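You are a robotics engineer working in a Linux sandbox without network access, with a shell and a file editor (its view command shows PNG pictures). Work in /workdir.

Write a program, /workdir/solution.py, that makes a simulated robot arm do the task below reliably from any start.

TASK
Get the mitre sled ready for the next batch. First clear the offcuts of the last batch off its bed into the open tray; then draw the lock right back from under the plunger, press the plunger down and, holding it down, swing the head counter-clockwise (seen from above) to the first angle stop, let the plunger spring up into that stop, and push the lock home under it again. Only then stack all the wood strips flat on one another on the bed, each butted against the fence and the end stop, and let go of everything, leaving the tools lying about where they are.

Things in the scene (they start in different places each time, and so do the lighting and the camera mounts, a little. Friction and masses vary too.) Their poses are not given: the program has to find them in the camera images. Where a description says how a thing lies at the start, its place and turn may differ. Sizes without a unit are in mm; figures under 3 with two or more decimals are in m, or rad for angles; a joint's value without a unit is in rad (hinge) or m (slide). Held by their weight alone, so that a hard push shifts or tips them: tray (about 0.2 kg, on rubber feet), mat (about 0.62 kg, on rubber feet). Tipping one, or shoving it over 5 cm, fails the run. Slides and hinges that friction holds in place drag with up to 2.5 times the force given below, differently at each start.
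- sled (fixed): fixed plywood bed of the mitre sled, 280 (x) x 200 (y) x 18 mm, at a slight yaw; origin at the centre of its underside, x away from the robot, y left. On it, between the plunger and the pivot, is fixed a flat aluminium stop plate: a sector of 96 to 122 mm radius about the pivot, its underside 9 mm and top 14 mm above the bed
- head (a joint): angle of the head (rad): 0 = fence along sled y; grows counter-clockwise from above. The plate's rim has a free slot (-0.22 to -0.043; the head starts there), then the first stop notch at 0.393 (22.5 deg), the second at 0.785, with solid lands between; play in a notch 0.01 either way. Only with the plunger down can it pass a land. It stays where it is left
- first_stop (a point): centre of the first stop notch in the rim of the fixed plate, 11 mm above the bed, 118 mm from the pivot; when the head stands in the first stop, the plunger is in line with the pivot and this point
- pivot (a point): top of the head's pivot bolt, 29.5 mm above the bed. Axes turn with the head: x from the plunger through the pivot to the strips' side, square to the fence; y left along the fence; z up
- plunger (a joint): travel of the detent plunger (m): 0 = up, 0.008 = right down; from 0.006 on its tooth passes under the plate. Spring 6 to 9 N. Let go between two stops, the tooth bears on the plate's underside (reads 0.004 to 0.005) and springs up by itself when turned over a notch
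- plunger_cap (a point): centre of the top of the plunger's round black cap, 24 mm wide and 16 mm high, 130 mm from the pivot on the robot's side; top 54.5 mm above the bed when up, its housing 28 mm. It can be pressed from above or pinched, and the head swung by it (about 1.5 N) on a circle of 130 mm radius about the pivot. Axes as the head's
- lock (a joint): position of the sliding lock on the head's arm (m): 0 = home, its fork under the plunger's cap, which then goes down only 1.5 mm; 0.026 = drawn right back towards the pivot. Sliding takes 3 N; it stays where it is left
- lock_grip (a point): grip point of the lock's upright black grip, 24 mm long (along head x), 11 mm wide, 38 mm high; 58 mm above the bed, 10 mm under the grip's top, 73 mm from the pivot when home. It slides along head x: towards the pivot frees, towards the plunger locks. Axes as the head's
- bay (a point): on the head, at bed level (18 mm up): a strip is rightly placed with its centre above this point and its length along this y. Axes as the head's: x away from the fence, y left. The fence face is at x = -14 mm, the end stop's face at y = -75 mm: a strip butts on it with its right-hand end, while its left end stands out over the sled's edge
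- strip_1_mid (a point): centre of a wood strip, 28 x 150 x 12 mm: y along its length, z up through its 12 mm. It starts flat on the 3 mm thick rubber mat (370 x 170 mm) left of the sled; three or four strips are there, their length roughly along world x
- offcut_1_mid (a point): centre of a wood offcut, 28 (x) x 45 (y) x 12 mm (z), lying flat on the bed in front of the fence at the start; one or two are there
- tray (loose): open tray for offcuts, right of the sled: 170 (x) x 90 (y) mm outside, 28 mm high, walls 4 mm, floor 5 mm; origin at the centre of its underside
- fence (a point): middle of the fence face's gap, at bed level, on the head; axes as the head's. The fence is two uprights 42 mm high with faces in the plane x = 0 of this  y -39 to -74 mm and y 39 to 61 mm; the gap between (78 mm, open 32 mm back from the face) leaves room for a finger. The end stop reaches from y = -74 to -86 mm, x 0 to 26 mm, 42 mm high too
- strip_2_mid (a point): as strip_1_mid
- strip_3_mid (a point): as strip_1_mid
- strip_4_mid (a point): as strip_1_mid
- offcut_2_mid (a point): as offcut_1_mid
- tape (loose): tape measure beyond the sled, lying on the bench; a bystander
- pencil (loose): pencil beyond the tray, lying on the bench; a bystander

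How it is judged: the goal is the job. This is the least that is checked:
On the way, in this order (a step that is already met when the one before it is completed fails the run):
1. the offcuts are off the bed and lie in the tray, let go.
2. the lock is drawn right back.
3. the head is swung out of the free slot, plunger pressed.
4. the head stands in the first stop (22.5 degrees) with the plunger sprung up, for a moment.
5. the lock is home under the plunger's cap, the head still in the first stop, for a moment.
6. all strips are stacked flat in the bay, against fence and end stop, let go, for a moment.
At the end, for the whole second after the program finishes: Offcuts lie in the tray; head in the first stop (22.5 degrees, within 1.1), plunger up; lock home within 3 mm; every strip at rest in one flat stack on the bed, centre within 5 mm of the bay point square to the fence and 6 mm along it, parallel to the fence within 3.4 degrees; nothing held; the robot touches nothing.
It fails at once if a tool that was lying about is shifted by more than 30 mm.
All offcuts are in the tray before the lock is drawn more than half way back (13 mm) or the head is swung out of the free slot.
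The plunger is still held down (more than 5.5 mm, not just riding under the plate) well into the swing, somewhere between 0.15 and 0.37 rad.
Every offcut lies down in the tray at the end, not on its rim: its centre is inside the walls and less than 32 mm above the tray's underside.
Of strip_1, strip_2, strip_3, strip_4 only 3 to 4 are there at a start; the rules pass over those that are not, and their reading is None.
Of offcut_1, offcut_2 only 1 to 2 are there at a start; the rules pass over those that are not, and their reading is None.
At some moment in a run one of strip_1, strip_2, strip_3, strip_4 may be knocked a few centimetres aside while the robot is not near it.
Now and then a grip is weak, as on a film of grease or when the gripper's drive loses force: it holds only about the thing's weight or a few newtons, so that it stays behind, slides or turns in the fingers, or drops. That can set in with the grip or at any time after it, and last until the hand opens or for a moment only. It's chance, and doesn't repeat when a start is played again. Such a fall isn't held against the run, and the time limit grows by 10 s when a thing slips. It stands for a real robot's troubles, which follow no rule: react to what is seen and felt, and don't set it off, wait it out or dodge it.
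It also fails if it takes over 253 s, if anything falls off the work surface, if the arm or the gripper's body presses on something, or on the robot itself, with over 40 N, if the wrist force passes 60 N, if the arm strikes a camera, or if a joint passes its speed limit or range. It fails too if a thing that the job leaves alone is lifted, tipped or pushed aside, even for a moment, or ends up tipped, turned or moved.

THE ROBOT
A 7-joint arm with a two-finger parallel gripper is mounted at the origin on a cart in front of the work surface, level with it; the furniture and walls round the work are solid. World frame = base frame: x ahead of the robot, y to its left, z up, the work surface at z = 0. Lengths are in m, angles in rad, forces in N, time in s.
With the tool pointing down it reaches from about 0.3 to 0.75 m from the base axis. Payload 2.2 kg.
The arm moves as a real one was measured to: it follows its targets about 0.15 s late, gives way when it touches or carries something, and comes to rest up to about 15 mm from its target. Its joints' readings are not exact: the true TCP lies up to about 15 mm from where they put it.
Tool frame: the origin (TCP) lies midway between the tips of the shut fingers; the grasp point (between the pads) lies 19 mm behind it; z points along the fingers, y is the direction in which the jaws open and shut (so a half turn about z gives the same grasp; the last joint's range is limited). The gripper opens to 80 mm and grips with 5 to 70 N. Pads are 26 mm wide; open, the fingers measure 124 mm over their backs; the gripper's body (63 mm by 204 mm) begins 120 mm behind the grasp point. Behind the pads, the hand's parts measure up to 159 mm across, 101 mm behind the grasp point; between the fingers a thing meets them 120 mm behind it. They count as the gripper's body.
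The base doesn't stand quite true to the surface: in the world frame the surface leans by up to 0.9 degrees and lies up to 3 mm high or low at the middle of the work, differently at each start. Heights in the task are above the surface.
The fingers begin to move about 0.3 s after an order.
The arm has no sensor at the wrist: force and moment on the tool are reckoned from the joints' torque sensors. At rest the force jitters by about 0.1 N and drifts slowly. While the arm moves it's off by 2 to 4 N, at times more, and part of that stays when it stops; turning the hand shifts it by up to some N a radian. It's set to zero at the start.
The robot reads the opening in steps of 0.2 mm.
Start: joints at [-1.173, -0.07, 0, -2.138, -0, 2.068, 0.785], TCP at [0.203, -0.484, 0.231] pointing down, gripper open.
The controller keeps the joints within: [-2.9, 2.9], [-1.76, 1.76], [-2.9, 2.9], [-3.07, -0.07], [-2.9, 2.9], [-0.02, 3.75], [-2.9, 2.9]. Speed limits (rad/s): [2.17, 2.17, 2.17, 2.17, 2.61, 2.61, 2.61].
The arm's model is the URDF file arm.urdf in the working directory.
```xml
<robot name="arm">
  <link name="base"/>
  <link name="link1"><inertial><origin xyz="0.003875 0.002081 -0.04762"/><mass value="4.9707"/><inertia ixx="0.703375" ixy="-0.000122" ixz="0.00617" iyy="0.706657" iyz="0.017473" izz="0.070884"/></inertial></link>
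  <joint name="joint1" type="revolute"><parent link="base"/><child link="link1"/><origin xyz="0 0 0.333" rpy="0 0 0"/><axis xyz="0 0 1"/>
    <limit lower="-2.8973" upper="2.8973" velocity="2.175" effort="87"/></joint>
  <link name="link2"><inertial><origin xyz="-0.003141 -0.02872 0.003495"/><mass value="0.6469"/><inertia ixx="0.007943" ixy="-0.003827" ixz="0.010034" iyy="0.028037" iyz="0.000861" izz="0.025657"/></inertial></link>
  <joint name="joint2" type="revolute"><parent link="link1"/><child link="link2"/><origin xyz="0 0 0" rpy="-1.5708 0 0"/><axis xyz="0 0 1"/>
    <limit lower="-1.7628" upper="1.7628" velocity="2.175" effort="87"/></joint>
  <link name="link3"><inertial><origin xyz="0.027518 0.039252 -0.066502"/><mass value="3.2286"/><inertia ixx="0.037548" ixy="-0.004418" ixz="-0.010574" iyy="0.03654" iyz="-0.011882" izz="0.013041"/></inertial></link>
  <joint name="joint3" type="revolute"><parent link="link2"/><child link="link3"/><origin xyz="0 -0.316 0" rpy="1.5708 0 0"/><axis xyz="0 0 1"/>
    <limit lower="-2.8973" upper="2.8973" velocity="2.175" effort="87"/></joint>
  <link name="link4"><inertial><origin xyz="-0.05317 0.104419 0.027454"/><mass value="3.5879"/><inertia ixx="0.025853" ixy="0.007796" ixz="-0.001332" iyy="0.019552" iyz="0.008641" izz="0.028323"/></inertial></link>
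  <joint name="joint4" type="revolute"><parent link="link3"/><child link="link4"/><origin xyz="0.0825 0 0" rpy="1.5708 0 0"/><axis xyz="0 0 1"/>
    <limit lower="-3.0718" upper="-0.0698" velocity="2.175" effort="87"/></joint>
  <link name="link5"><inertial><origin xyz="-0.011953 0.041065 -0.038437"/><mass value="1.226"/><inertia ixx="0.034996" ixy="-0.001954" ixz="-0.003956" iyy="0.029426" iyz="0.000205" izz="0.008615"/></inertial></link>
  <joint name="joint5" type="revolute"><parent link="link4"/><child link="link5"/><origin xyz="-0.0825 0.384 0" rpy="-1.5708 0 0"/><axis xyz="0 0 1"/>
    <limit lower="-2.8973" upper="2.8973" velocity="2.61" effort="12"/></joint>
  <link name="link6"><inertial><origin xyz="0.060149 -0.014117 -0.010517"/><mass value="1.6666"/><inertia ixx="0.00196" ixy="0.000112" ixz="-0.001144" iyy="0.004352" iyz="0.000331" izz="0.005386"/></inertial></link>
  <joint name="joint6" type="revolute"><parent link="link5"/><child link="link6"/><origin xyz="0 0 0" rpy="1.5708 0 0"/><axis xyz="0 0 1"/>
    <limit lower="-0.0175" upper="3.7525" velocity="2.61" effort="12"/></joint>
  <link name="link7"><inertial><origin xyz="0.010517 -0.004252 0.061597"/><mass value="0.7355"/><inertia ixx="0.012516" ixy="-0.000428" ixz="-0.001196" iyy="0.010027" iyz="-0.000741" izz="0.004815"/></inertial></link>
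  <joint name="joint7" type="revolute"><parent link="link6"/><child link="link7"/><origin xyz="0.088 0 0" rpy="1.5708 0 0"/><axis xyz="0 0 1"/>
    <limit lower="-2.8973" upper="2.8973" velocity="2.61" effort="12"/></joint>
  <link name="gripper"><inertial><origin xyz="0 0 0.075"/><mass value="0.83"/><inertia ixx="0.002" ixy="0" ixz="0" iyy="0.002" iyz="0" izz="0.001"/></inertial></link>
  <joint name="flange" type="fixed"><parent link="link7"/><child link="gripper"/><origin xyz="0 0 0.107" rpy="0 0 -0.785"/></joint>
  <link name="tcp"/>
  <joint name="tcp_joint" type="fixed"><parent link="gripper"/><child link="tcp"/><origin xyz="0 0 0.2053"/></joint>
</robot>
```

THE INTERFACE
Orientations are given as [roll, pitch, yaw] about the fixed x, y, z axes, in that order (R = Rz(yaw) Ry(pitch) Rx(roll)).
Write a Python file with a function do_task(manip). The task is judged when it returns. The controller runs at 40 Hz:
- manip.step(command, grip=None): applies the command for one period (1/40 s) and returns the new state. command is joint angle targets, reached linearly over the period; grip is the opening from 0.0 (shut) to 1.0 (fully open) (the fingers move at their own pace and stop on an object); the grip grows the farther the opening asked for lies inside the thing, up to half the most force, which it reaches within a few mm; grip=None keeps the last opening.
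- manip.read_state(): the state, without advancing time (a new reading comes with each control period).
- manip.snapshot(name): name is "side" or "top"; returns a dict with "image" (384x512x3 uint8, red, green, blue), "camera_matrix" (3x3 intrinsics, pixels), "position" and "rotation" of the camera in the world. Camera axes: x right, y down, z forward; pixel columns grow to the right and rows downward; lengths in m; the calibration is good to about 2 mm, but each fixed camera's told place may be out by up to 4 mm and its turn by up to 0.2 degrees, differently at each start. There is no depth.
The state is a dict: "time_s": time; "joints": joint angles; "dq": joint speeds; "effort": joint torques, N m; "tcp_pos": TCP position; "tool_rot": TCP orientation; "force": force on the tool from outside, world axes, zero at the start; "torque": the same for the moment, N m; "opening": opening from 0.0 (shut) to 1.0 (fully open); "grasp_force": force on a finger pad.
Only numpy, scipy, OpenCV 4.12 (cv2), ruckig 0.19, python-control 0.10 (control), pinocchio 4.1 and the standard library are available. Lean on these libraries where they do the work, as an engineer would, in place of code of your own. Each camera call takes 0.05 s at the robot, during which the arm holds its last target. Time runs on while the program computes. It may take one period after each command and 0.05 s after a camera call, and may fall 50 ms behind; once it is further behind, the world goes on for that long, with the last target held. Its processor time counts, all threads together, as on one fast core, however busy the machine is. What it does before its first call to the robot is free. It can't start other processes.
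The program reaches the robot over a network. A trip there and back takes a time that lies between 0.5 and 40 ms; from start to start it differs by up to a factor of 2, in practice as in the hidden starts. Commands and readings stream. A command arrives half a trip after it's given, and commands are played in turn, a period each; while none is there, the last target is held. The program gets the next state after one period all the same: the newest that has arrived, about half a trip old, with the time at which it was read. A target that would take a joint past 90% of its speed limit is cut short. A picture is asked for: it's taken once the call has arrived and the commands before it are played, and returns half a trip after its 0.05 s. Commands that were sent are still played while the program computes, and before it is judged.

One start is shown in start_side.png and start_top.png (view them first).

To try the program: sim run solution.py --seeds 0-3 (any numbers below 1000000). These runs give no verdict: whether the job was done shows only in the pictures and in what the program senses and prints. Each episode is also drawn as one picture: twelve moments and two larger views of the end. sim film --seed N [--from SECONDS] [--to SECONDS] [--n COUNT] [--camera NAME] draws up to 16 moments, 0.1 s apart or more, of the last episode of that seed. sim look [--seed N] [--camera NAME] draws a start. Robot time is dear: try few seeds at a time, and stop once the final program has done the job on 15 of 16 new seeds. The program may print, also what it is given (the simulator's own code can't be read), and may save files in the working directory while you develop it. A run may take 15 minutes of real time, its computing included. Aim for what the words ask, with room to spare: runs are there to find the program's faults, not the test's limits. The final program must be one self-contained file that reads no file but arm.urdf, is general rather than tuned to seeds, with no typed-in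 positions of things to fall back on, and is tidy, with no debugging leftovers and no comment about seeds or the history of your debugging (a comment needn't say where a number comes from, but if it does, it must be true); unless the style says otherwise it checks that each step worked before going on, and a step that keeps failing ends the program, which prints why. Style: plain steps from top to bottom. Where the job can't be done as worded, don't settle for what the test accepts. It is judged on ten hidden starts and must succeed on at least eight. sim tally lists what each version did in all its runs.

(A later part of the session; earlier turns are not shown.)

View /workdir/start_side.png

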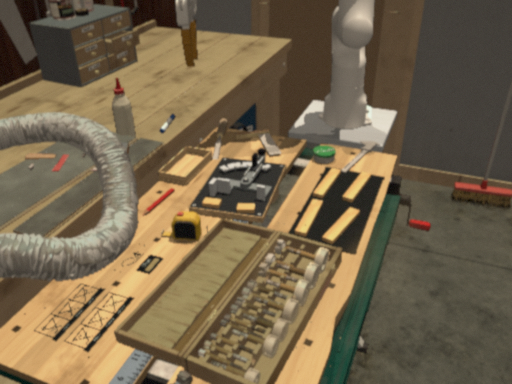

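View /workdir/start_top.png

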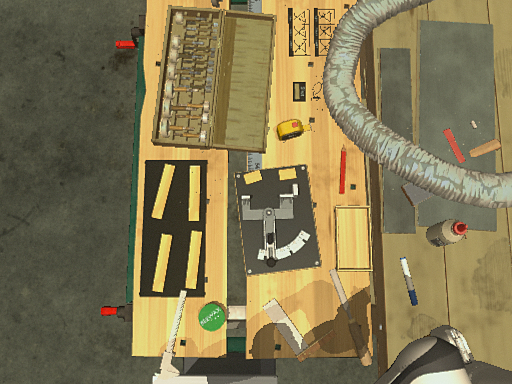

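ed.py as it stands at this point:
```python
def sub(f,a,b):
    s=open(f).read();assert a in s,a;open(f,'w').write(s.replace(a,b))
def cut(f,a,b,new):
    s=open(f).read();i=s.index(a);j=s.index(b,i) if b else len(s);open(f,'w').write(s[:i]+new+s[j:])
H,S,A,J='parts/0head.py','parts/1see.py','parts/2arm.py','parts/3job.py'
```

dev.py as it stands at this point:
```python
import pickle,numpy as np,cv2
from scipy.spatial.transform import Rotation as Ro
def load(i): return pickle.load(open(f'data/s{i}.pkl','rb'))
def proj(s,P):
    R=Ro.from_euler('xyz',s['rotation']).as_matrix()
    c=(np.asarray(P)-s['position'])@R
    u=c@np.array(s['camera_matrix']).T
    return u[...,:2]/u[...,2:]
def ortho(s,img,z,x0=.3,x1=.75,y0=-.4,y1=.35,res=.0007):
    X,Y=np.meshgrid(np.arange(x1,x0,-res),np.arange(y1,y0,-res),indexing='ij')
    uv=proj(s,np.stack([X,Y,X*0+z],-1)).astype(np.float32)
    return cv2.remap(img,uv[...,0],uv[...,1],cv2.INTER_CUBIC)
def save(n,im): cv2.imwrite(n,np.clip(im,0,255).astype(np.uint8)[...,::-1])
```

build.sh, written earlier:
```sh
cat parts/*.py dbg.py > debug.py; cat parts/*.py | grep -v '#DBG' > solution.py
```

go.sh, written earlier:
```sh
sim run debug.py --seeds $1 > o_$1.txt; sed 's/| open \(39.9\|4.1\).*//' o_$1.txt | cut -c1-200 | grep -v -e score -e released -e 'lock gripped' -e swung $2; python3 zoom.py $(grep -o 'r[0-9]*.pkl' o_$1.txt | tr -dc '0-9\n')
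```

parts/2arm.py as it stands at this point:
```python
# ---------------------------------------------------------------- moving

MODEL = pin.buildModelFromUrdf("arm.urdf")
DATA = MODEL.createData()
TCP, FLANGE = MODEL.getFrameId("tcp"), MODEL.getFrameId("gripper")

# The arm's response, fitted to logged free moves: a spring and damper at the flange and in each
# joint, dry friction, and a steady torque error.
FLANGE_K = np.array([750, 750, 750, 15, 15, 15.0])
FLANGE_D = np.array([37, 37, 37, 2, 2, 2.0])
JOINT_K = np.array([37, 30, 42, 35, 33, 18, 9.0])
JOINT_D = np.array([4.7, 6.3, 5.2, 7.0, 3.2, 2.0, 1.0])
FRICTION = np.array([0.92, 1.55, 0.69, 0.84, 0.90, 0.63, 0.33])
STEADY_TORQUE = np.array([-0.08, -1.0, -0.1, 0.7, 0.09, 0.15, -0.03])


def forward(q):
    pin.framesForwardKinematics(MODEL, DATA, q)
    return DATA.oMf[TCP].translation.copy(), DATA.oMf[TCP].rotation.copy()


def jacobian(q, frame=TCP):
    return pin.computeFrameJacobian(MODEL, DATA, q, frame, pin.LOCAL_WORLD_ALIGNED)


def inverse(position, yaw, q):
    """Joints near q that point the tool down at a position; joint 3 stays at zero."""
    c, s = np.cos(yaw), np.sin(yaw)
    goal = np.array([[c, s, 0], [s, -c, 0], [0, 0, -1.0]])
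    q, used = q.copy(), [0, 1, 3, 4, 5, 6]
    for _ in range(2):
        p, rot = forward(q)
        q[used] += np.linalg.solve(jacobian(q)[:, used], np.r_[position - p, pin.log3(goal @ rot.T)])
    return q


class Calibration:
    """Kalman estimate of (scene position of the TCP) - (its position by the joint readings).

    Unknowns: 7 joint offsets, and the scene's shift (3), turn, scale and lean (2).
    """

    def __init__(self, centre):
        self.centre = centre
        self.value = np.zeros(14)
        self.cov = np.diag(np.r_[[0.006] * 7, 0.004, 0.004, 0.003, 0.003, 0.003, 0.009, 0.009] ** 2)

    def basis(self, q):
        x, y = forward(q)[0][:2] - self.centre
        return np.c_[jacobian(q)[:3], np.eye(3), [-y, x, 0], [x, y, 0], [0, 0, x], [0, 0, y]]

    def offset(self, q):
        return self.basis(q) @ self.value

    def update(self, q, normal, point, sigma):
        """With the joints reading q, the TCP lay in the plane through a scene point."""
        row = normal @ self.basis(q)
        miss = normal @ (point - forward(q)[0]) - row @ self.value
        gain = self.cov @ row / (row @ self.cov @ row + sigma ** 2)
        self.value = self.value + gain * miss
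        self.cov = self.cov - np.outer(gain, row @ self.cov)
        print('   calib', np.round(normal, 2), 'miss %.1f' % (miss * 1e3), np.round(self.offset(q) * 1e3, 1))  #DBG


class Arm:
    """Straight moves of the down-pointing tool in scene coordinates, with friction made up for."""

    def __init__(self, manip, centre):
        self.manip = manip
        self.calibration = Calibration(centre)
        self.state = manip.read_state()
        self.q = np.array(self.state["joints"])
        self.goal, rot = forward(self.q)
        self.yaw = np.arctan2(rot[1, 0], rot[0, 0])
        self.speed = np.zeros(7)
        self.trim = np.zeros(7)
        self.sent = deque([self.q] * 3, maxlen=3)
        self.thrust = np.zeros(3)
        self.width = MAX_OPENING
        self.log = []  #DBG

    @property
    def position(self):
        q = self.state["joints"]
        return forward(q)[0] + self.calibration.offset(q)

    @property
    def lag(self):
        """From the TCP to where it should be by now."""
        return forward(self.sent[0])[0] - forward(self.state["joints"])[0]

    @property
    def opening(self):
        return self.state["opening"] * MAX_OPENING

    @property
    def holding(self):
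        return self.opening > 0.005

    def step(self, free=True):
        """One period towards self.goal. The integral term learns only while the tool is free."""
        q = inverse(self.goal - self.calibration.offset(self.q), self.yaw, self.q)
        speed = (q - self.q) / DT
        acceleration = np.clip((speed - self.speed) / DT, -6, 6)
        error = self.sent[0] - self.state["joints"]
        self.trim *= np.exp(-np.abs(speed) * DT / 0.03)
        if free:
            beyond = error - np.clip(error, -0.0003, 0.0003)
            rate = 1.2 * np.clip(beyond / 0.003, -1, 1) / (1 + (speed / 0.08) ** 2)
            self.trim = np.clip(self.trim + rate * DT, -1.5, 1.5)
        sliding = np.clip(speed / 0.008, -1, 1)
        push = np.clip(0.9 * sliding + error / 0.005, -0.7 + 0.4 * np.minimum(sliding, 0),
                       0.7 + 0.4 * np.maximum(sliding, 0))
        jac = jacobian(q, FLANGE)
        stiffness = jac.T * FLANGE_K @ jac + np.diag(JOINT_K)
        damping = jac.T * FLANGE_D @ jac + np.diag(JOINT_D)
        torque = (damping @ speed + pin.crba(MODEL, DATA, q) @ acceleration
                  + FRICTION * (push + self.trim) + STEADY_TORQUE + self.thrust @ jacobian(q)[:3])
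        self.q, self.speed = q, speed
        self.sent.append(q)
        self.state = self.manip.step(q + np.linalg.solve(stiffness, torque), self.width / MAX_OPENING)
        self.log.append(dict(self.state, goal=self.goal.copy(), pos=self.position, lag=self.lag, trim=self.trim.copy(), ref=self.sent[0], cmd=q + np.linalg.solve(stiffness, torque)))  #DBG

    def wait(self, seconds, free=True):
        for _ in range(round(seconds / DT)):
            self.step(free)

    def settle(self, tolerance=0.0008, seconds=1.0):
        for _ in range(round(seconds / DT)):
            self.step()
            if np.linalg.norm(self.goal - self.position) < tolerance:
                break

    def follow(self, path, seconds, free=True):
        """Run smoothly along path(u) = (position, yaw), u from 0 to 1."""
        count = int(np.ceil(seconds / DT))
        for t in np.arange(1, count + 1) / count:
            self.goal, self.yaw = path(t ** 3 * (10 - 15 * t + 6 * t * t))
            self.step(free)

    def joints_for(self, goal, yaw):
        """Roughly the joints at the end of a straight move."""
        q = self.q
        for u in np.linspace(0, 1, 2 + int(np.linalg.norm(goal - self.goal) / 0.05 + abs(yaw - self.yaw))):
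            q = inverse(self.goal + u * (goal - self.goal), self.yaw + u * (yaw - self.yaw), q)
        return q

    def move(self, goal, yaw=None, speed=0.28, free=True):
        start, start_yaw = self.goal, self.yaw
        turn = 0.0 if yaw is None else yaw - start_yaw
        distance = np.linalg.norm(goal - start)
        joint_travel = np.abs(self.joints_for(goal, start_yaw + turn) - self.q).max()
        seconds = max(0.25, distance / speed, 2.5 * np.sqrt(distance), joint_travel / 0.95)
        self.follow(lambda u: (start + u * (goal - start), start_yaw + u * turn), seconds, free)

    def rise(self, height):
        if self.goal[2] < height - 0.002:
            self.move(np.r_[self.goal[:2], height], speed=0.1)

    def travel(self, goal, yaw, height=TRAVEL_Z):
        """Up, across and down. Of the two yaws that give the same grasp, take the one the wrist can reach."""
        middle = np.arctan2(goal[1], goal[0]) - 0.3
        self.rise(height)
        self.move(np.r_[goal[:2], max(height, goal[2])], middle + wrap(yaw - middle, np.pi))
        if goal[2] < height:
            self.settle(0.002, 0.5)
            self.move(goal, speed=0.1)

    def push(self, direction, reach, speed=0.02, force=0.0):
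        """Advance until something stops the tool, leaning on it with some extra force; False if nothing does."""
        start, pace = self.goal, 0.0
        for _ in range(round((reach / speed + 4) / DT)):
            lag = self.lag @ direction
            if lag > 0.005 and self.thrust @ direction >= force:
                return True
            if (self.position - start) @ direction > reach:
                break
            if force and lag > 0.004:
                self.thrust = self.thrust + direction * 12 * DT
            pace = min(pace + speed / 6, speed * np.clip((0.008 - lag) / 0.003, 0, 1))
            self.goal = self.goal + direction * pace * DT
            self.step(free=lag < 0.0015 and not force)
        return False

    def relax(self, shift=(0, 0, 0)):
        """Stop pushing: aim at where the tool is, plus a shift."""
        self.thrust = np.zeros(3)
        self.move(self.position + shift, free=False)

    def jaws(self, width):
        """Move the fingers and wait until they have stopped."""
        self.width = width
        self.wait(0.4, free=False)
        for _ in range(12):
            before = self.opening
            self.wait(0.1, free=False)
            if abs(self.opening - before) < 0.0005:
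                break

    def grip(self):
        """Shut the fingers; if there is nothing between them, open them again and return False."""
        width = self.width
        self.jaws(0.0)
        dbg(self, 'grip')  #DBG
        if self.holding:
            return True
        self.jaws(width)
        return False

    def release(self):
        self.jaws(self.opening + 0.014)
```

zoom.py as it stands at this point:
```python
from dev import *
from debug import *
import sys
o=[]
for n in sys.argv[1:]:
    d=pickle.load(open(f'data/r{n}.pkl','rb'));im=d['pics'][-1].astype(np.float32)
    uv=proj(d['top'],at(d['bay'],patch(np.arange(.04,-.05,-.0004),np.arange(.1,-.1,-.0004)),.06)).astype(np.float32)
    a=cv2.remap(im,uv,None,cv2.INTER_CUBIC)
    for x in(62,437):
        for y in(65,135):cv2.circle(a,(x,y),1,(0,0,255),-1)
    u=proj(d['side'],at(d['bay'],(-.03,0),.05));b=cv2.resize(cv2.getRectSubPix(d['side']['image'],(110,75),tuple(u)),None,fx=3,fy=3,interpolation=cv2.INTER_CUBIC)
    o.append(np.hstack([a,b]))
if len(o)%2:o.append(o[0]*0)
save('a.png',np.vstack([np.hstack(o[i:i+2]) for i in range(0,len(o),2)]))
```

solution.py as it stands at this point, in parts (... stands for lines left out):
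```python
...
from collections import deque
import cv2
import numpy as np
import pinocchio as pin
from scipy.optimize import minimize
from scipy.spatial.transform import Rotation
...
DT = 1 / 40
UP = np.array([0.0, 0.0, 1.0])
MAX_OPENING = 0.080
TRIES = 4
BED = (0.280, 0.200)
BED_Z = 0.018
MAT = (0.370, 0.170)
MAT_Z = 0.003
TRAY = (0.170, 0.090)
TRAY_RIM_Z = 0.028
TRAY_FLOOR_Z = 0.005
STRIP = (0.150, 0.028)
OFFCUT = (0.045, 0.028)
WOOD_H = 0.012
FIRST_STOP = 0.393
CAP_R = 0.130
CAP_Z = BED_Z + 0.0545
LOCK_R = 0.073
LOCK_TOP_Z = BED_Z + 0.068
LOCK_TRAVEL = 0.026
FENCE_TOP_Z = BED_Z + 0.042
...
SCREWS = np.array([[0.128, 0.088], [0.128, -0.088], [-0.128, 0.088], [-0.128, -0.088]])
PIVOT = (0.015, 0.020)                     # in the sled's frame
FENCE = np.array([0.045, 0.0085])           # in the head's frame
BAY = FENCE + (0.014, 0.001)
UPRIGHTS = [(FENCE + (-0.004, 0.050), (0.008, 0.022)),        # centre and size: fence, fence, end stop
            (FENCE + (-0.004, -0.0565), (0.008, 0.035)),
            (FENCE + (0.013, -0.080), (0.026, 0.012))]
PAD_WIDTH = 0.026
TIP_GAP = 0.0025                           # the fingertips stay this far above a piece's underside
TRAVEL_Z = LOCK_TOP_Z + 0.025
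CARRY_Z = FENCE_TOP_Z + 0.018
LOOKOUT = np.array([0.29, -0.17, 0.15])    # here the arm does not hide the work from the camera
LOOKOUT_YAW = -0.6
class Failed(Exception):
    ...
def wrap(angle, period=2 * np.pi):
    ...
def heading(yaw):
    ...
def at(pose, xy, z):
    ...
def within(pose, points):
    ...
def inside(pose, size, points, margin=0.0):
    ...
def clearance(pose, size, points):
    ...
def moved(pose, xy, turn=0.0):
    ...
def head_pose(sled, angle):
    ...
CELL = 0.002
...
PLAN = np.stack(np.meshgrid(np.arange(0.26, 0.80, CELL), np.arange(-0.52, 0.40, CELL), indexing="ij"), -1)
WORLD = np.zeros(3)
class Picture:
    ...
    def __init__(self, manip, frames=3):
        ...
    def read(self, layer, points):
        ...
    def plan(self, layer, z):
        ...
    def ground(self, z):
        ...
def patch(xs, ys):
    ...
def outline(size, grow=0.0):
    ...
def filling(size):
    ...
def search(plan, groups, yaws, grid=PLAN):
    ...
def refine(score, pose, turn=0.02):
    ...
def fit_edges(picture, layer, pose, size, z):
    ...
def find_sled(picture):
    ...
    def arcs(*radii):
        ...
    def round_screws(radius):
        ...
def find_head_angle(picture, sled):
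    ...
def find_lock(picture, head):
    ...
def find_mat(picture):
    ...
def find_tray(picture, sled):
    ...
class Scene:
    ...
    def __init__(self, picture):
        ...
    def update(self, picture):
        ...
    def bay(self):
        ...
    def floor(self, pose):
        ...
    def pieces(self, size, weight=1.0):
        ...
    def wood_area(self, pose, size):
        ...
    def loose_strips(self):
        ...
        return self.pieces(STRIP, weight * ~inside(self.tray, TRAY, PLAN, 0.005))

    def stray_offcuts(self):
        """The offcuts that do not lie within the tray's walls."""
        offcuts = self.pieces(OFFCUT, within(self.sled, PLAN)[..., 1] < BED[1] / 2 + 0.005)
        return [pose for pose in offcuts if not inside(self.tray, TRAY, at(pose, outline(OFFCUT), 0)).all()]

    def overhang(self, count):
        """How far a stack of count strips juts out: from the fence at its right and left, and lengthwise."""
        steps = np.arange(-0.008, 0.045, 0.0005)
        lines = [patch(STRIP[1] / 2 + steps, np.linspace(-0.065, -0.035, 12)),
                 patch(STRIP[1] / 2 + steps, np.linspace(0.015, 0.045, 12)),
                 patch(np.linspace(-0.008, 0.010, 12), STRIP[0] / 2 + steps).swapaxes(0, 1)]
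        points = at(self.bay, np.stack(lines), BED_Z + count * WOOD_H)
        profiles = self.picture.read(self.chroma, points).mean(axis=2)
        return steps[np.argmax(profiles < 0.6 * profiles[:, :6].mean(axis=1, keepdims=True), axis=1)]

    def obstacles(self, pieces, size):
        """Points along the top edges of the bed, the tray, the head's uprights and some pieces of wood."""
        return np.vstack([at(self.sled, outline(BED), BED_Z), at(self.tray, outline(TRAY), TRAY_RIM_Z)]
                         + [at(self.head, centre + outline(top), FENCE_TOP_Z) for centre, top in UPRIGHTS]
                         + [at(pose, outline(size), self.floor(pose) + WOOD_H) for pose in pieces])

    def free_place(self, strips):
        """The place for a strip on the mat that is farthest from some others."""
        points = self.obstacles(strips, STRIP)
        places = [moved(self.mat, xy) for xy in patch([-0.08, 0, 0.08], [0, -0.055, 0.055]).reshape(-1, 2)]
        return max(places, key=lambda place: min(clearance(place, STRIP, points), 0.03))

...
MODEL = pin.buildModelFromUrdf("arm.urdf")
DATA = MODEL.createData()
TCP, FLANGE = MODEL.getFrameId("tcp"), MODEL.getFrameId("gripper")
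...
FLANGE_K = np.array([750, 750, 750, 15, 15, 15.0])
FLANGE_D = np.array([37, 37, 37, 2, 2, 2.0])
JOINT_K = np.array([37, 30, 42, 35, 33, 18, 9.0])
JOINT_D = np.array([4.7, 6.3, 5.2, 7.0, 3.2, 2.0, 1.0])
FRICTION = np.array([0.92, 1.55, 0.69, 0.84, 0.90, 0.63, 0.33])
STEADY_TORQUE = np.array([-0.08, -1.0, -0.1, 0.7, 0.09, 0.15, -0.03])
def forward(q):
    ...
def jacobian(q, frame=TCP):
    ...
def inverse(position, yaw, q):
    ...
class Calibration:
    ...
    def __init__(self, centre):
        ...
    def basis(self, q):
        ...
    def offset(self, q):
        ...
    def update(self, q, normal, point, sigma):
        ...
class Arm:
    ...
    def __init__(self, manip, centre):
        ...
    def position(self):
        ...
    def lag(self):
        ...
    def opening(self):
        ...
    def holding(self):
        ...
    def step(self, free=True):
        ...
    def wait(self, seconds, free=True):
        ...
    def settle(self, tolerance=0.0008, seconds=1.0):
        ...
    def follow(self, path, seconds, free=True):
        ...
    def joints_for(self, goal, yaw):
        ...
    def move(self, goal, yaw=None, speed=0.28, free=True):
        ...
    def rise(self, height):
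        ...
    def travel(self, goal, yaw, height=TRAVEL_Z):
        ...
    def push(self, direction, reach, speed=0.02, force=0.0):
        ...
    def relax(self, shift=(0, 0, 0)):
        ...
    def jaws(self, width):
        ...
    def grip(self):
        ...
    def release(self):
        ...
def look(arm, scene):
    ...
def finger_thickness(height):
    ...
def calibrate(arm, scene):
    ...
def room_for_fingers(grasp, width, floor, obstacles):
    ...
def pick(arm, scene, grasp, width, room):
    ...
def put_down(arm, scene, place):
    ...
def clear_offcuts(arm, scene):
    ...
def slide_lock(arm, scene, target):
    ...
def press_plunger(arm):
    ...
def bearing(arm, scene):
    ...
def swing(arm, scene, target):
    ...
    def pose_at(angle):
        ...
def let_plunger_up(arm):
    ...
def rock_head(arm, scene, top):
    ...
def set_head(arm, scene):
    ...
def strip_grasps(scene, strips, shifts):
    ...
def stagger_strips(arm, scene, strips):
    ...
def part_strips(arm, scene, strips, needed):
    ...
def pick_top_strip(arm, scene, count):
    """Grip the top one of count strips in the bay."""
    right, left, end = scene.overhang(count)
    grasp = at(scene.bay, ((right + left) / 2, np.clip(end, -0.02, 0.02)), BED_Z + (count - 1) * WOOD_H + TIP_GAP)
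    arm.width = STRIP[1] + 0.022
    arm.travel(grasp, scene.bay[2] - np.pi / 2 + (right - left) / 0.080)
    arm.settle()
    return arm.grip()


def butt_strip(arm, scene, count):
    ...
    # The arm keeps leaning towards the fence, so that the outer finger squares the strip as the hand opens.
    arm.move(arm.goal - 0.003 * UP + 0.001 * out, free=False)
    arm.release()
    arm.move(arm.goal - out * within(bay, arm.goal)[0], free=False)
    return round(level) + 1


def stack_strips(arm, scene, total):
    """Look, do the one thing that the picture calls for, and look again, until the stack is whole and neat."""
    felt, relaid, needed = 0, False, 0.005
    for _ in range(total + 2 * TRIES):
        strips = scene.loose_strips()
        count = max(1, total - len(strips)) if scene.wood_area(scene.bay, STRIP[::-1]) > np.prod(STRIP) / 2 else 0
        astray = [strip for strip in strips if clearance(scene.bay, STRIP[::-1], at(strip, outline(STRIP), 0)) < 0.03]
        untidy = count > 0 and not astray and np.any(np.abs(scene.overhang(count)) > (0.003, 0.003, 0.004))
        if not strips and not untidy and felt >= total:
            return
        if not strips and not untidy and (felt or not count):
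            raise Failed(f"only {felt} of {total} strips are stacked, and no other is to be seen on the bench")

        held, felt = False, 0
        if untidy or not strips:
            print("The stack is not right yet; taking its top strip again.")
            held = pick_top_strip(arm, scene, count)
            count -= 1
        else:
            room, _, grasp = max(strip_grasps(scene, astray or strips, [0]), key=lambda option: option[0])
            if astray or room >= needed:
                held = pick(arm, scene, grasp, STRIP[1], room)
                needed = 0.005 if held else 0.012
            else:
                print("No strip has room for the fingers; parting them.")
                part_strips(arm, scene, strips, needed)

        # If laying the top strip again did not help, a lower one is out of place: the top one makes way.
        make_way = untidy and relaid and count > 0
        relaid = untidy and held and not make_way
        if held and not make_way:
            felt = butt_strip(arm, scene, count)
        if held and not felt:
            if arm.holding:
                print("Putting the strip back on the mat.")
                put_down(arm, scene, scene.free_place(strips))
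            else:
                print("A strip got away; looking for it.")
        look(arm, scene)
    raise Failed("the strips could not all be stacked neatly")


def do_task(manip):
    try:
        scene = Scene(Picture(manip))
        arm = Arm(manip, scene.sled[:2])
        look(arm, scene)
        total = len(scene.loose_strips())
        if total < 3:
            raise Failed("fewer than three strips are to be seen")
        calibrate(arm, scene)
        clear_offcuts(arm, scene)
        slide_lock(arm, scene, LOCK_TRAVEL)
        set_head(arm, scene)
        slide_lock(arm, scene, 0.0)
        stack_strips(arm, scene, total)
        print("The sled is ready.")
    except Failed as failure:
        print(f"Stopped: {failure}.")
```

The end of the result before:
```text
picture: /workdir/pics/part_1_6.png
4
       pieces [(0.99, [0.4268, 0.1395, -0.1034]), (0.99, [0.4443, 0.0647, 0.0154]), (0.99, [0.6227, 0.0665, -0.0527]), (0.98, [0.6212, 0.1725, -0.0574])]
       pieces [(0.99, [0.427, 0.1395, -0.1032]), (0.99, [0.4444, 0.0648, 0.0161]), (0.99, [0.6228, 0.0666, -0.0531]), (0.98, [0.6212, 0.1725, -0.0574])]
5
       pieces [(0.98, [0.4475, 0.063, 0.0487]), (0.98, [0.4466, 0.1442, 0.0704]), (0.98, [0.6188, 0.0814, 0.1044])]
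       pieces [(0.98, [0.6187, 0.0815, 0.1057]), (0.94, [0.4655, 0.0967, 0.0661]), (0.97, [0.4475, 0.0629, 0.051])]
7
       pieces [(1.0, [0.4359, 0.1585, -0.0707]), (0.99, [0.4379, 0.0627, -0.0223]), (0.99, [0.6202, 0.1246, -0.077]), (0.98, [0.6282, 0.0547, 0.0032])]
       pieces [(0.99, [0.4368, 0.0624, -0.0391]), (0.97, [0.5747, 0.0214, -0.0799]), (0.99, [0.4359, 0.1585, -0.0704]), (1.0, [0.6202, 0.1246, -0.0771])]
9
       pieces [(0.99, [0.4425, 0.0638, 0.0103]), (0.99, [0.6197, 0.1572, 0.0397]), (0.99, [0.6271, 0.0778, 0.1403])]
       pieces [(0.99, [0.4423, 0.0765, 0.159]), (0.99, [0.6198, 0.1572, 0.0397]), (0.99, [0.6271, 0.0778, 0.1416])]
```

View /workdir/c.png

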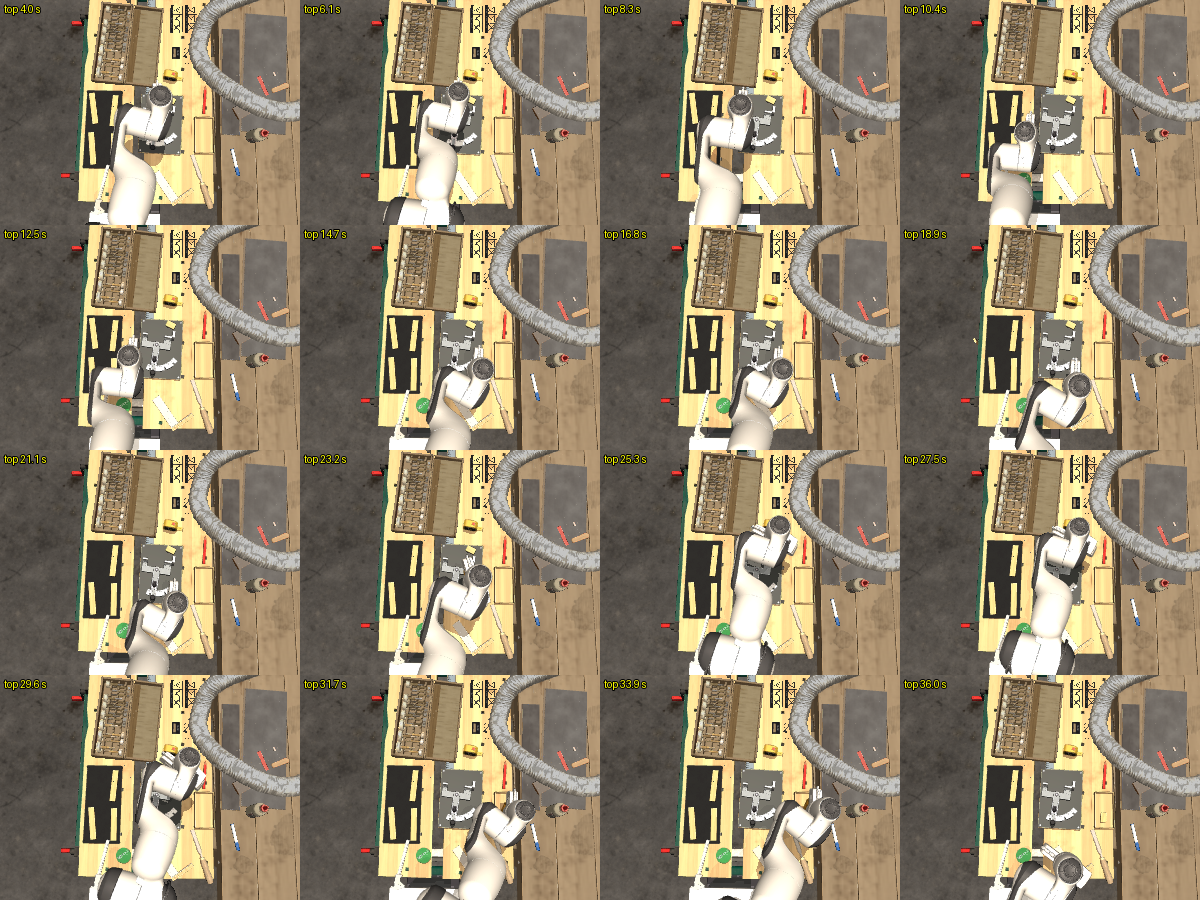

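```bash
cd /workdir; python3 - <<'E'
from ed import *
cut(S,'    def overhang','    def obstacles','''    def overhang(self, count):
        """How far a stack of count strips juts out: from the fence at its right and left, and lengthwise."""
        z = BED_Z + count * WOOD_H
        steps = np.arange(-0.010, 0.045, 0.0005)
        on_stack = []
        for ys in (np.linspace(-0.065, -0.035, 12), np.linspace(0.015, 0.045, 12)):
            chroma = self.picture.read(self.chroma, at(self.bay, patch(STRIP[1] / 2 + steps, ys), z)).mean(axis=1)
            on_stack.append(chroma > 0.6 * chroma[:8].mean())
        # The free end may stand over the wooden bench and throw a shadow on it.
        end = at(self.bay, patch(np.linspace(-0.006, 0.010, 12), STRIP[0] / 2 + steps), z)
        now, before = (picture.read(picture.rgb, end).mean(axis=0) for picture in (self.picture, self.first))
        top = now[:8].mean(axis=0)
        on_stack.append((np.linalg.norm(now - top, axis=1) < np.linalg.norm(now - before, axis=1))
                        & (now[:, 1] > 0.88 * top[1]))
        return np.array([steps[np.argmin(np.r_[line[:-1], False])] for line in on_stack])

''')
sub(A,'''        dbg(self, 'grip')  #DBG
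''','''        dbg(self, 'grip')  #DBG
        if self.holding and self.state["grasp_force"] < 10:
            print("The grip feels weak; gripping again.")
            self.jaws(width)
            self.jaws(0.0)
''')
sub(J,'np.clip(end, -0.02, 0.02)','np.clip(end, 0, 0.02)')
cut(J,'def stack_strips','def do_task','''def lay_strip(arm, scene, below, strips):
    """Butt the held strip in the bay, or else put it back on the mat. Returns the stack's height as butt_strip does."""
    height = butt_strip(arm, scene, below)
    if not height and arm.holding:
        print("The strip does not lie down flat; putting it back on the mat.")
        put_down(arm, scene, scene.free_place(strips))
    elif not height:
        print("A strip got away; looking for it.")
    return height


def stack_strips(arm, scene, total):
    """Look, do the one thing that the picture calls for, and look again, until the stack is whole and neat."""
    on_bench = len(scene.loose_strips())
    felt = 0                  # height of the stack as felt in the last round, if a strip was laid in it
    relaid = False
    needed = 0.005            # room for the fingers; more is asked for after a miss
    for _ in range(total + 2 * TRIES):
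        strips = scene.loose_strips()
        astray = [strip for strip in strips if clearance(scene.bay, STRIP[::-1], at(strip, outline(STRIP), 0)) < 0.03]
        if felt and not astray:
            on_bench = felt + len(strips)
        bay_filled = scene.wood_area(scene.bay, STRIP[::-1]) > np.prod(STRIP) / 2
        count = max(1, on_bench - len(strips)) if bay_filled else 0
        untidy = bay_filled and not astray and np.any(scene.overhang(count) > 0.003)
        dbg(arm, 'count %d felt %d overhang' % (count, felt), scene.overhang(count))  #DBG
        if not strips and not untidy and (felt or not bay_filled):
            if felt < total:
                raise Failed(f"only {felt} of {total} strips are stacked, and no other is to be seen on the bench")
            return

        felt = 0
        if untidy and relaid and count > 1:
            print("A lower strip is out of place; taking the top one off.")
            relaid = False
            if pick_top_strip(arm, scene, count):
                put_down(arm, scene, scene.free_place(strips))
        elif untidy or not strips:
            print("The top strip may not be butted; laying it again.")
            relaid = pick_top_strip(arm, scene, count)
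            if relaid:
                felt = lay_strip(arm, scene, count - 1, strips)
            else:
                on_bench -= 1
        else:
            relaid = False
            room, _, grasp = max(strip_grasps(scene, astray or strips, [0]), key=lambda option: option[0])
            if room < needed and not astray:
                print("No strip has room for the fingers; parting them.")
                part_strips(arm, scene, strips, needed)
            elif pick(arm, scene, grasp, STRIP[1], room):
                needed = 0.005
                felt = lay_strip(arm, scene, max(count, total - len(strips)), strips)
            else:
                print("The fingers missed the strip; looking again.")
                needed = 0.012
        look(arm, scene)
    raise Failed("the strips could not all be stacked neatly")


''')
E
sh build.sh; cat > replay.py <<'E'
from dev import *
import debug as D,sys,glob,io,contextlib
class Mn:
    def __init__(s,d,i):s.s=dict(d['top'],image=d['pics'][i])
    def snapshot(s,n):return s.s
def scene(f,i=-1):
    d=pickle.load(open(f,'rb'))
    with contextlib.redirect_stdout(io.StringIO()):
        p=D.Picture(Mn(d,0));s=D.Scene(p);s.update(p);s.update(D.Picture(Mn(d,i)))
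    return s
if __name__=='__main__':
  for n,c in((387196,4),(406050,2),(369939,3),(368494,3),(402888,4),(365051,3),(388221,3),(381350,4),(370789,1),(374993,3)):
    s=scene(f'data/r{n}.pkl');a=s.overhang(c);D.BAY-=.005;b=s.overhang(c);D.BAY+=.005;print(n,(a*1e3).round(1),(b*1e3).round(1))
E
python3 replay.py
cat > inject.py <<'E'
_step=Arm.step
def step(self,free=True):
    if not hasattr(self,'plan'):
        k=int(self.calibration.centre[0]*1e4);r=np.random.default_rng(k);self.op=0
        self.plan=[('o',int(r.integers(8,22))),('s',-1),('s',int(r.integers(10,26))),('s',-1),('s',int(r.integers(30,60)))];self.n=0;self.was=False;print('PLAN',self.plan)
    carrying=self.width==0 and self.opening>.02 and self.state['grasp_force']>20
    if not carrying:self.n=0;self.cur=None
    elif self.n or self.goal[2]>CARRY_Z-.001:
        if self.n==0 and self.plan and self.plan[0][0]==('o' if self.opening>.035 else 's'):self.cur=self.plan.pop(0)[1]
        self.n+=1
        if self.n==self.cur:self.op=14;print('  INJECT drop at',self.state['time_s'])
    w=self.width
    if self.op:self.op-=1;self.width=.055 if self.goal[1]<-.0 and self.state['time_s']<55 else .036
    _step(self,free);self.width=w
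Arm.step=step
E
cp debug.py clean.py; cat inject.py >> debug.py; sh go.sh 9-12; cp clean.py debug.py
```

View /workdir/a.png

```text
387196 [0.  0.5 0. ] [5.  5.5 5. ]
406050 [ 0.   0.  -0.5] [5.  5.  4.5]
369939 [ 0.   0.  -0.5] [5. 5. 4.]
368494 [-0.5  0.  -0.5] [4.5 5.  4.5]
402888 [ 0.  0. -1.] [4.5 5.  4.5]
365051 [-0.5 -1.  -1. ] [5.  4.  3.5]
388221 [ 0.5  0.  -0.5] [5.5 5.  4.5]
381350 [-1.  -1.  -0.5] [4.5 4.  4. ]
370789 [-0.5  0.  -1. ] [5. 5. 4.]
374993 [0.  0.5 0. ] [5.  5.  4.5]
seed 9: ran (192.29 s, 2.27 s of it while the program computed)
  peaks (forces smoothed over 0.04 s; joint_speed as a share of its limit): {'wrist_N': 21.74, 'joint_speed': 0.7}
  printed:
    PLAN [('o', 11), ('s', -1), ('s', 14), ('s', -1), ('s', 55)]
      2.4 look angle -0.090 lock -1.5 
      27.0 pick floor 0.5 room 20.0 [-0.3  0.6] | open 67.1 gf 3.2
      INJECT drop at 29.1667
    An offcut got away; looking for it.
      32.5 look angle -0.090 lock -1.5 
      37.4 pick floor 0.0 room 20.0 [0.5 0.9] | open 67.1 gf 3.0
      42.6 put down [ 489.4 -352.1    6.7] | open 42.4 gf 34.9
      46.2 look angle -0.090 lock -1.5 
      55.3 look angle -0.102 lock 24.0 
      59.1 pressed 8.8 
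      65.7 risen 9.5 
      67.8 look angle 0.394 lock 26.0 
      77.0 look angle 0.394 lock 0.0 
      77.0 count 0 felt 0 overhang [ 43.5  44.5 -10. ] 
      81.5 pick floor 0.1 room 20.0 [ 0.5 -0.2] | open 50.0 gf 3.2
    A strip got away; looking for it.
      86.0 look angle 0.394 lock 0.0 
      86.0 count 0 felt 0 overhang [ 44.5  44.5 -10. ] 
      90.2 pick floor -0.9 room 20.0 [0.7 0.2] | open 50.0 gf 4.1
      95.8 landed -0.16 [8.5 9.5] | open 24.2 gf 35.0
      98.0 fence [-1.  -1.7] | open 24.2 gf 35.0
      102.0 look angle 0.394 lock 0.0 
      102.0 count 1 felt 1 overhang [ 0.  0. -1.] 
      106.3 pick floor -0.7 room 20.0 [ 0.6 -0.1] | open 50.0 gf 3.1
      INJECT drop at 108.875
    A strip got away; looking for it.
      112.2 look angle 0.394 lock 0.0 
      112.2 count 1 felt 0 overhang [ 0.  0. -1.] 
      116.3 pick floor 0.8 room 20.0 [0.6 0.6] | open 50.0 gf 3.2
      121.0 landed 0.89 [9.  9.8] | open 22.3 gf 35.0
      123.3 fence [ 0.1 -3.2] | open 22.1 gf 35.0
      127.1 look angle 0.394 lock 0.0 
      127.1 count 2 felt 2 overhang [ 0.  0. -1.] 
      131.3 pick floor -0.7 room 20.0 [ 0.7 -0.2] | open 50.0 gf 3.1
      INJECT drop at 134.8417
      135.8 landed 2.67 [8.7 9.2] | open 11.4 gf 5.8
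    A strip got away; looking for it.
      138.4 look angle 0.394 lock 0.0 
      138.4 count 2 felt 0 overhang [0. 0. 0.] 
      142.3 pick floor 21.8 room 20.0 [0.9 2.1] | open 50.0 gf 4.4
      143.6 grip 
    The fingers missed the strip; looking again.
      147.1 look angle 0.394 lock 0.0 
      147.1 count 2 felt 0 overhang [ 0.   0.  -0.5] 
      150.8 pick floor 21.8 room 20.0 [0.6 1.9] | open 50.0 gf 4.3
      152.1 grip 
    The fingers missed the strip; looking again.
      155.6 look angle 0.394 lock 0.0 
      155.6 count 2 felt 0 overhang [ 0.   0.  -0.5] 
      159.4 pick floor 21.7 room 20.0 [0.5 1.9] | open 50.0 gf 4.3
      160.7 grip 
    The fingers missed the strip; looking again.
      164.2 look angle 0.394 lock 0.0 
      164.2 count 2 felt 0 overhang [ 0.   0.  -0.5] 
      168.0 pick floor 21.7 room 20.0 [0.5 2.1] | open 50.0 gf 4.3
    The fingers missed the strip; looking again.
      173.0 look angle 0.394 lock 0.0 
      173.0 count 2 felt 0 overhang [ 0.   0.  -0.5] 
      176.8 pick floor 21.8 room 20.0 [0.7 2. ] | open 50.0 gf 4.4
    The fingers missed the strip; looking again.
      181.6 look angle 0.394 lock 0.0 
      181.6 count 2 felt 0 overhang [ 0.5  0.  -0.5] 
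      185.3 pick floor 21.8 room 20.0 [0.5 1.7] | open 50.0 gf 4.3
      186.6 grip 
    The fingers missed the strip; looking again.
      190.1 look angle 0.394 lock 0.0 
    Stopped: the strips could not all be stacked neatly.
       data/r374993.pkl
seed 10: ran (95.16 s, 2.84 s of it while the program computed)
  peaks (forces smoothed over 0.04 s; joint_speed as a share of its limit): {'wrist_N': 32.32, 'joint_speed': 0.76}
  printed:
    PLAN [('o', 10), ('s', -1), ('s', 12), ('s', -1), ('s', 48)]
      2.5 look angle -0.094 lock 0.0 
      27.9 pick floor -0.2 room 20.0 [ 1.1 -0.7] | open 67.1 gf 2.2
    The grip feels weak; gripping again.
      INJECT drop at 31.775
      34.9 put down [ 463.1 -354.5    2.8] | open 0.4 gf 3.0
    An offcut got away; looking for it.
      38.5 look angle -0.094 lock 0.0 
      43.7 pick floor -0.5 room 20.0 [ 1.2 -0.6] | open 67.1 gf 2.0
      49.1 put down [ 463.7 -355.     4.8] | open 40.9 gf 35.0
      52.7 look angle -0.094 lock 0.0 
      57.9 pick floor 7.5 room -15.8 [-0.4  1.8] | open 37.0 gf 1.9
      62.4 put down [ 529.4 -356.8   13.6] | open 9.3 gf 35.0
      66.1 look angle -0.094 lock 0.0 
      70.1 pick floor 48.7 room -27.4 [3.7 1.6] | open 36.8 gf 11.5
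    An offcut got away; looking for it.
      75.2 look angle -0.094 lock 0.0 
      79.3 pick floor 46.1 room -27.3 [4.4 2.4] | open 36.8 gf 10.3
    An offcut got away; looking for it.
      84.4 look angle -0.094 lock 0.0 
      88.4 pick floor 43.6 room -27.5 [2.5 2.1] | open 36.8 gf 9.2
    An offcut got away; looking for it.
      93.1 look angle -0.094 lock 0.0 
    Stopped: an offcut could not be put into the tray.
       data/r391359.pkl
seed 11: ran (82.19 s, 6.68 s of it while the program computed)
  peaks (forces smoothed over 0.04 s; joint_speed as a share of its limit): {'wrist_N': 20.61, 'joint_speed': 0.71}
  printed:
    PLAN [('o', 18), ('s', -1), ('s', 17), ('s', -1), ('s', 38)]
      2.5 look angle -0.058 lock -1.0 
      28.2 pick floor 1.0 room 20.0 [-0.1  0.3] | open 67.1 gf 2.9
      INJECT drop at 30.5917
      33.5 put down [ 477.4 -352.9    5.8] | open 0.4 gf 3.8
    An offcut got away; looking for it.
      37.1 look angle -0.058 lock -1.0 
      41.0 pick floor 5.9 room -19.7 [ 0.6 -0.4] | open 37.0 gf 2.9
      46.2 put down [ 476.8 -352.5   13.2] | open 29.1 gf 35.7
      49.8 look angle -0.058 lock -1.0 
      55.5 pick floor 5.1 room 20.0 [ 1.1 -0. ] | open 50.0 gf 4.0
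    An offcut got away; looking for it.
      60.4 look angle -0.058 lock -1.0 
      64.5 pick floor 17.3 room 0.1 [-0.7 -1.7] | open 37.0 gf 3.5
    An offcut got away; looking for it.
      69.2 look angle -0.058 lock -1.0 
      74.0 pick floor 31.8 room -23.7 [3.2 9.1] | open 36.8 gf 9.1
    An offcut got away; looking for it.
      79.1 look angle -0.058 lock -1.0 
    Stopped: an offcut could not be put into the tray.
       data/r358737.pkl
seed 12: ran (83.31 s, 1.43 s of it while the program computed)
  peaks (forces smoothed over 0.04 s; joint_speed as a share of its limit): {'wrist_N': 22.52, 'joint_speed': 0.68}
  printed:
    PLAN [('o', 18), ('s', -1), ('s', 17), ('s', -1), ('s', 38)]
      2.7 look angle -0.172 lock -2.0 
      27.8 pick floor 1.5 room 20.0 [1.1 1.7] | open 50.0 gf 2.1
      32.9 put down [ 461.7 -352.1    8.6] | open 25.4 gf 35.0
      36.5 look angle -0.172 lock -2.0 
      41.4 pick floor 1.4 room 20.0 [-0.5  1. ] | open 67.1 gf 2.3
      INJECT drop at 43.5917
    An offcut got away; looking for it.
      47.1 look angle -0.172 lock -2.0 
      51.4 pick floor 9.3 room -4.0 [-0.4 -1.9] | open 37.0 gf 1.7
    An offcut got away; looking for it.
      56.1 look angle -0.172 lock -2.0 
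      59.5 pick floor 27.0 room -22.2 [1.5 8.9] | open 37.0 gf 4.2
    An offcut got away; looking for it.
      64.5 look angle -0.210 lock -2.0 
      68.0 pick floor 28.0 room -21.2 [1.3 8.9] | open 37.0 gf 4.5
    An offcut got away; looking for it.
      73.0 look angle -0.210 lock -2.0 
      76.5 pick floor 28.0 room -21.2 [1.3 8.9] | open 37.0 gf 4.5
    An offcut got away; looking for it.
      81.5 look angle -0.210 lock -2.0 
    Stopped: an offcut could not be put into the tray.
       data/r356578.pkl
seed 9 drawn, picture: /workdir/pics/film_30_9.png
seed 10 drawn, picture: /workdir/pics/film_30_10.png
seed 11 drawn, picture: /workdir/pics/film_30_11.png
seed 12 drawn, picture: /workdir/pics/film_30_12.png
4 run
```

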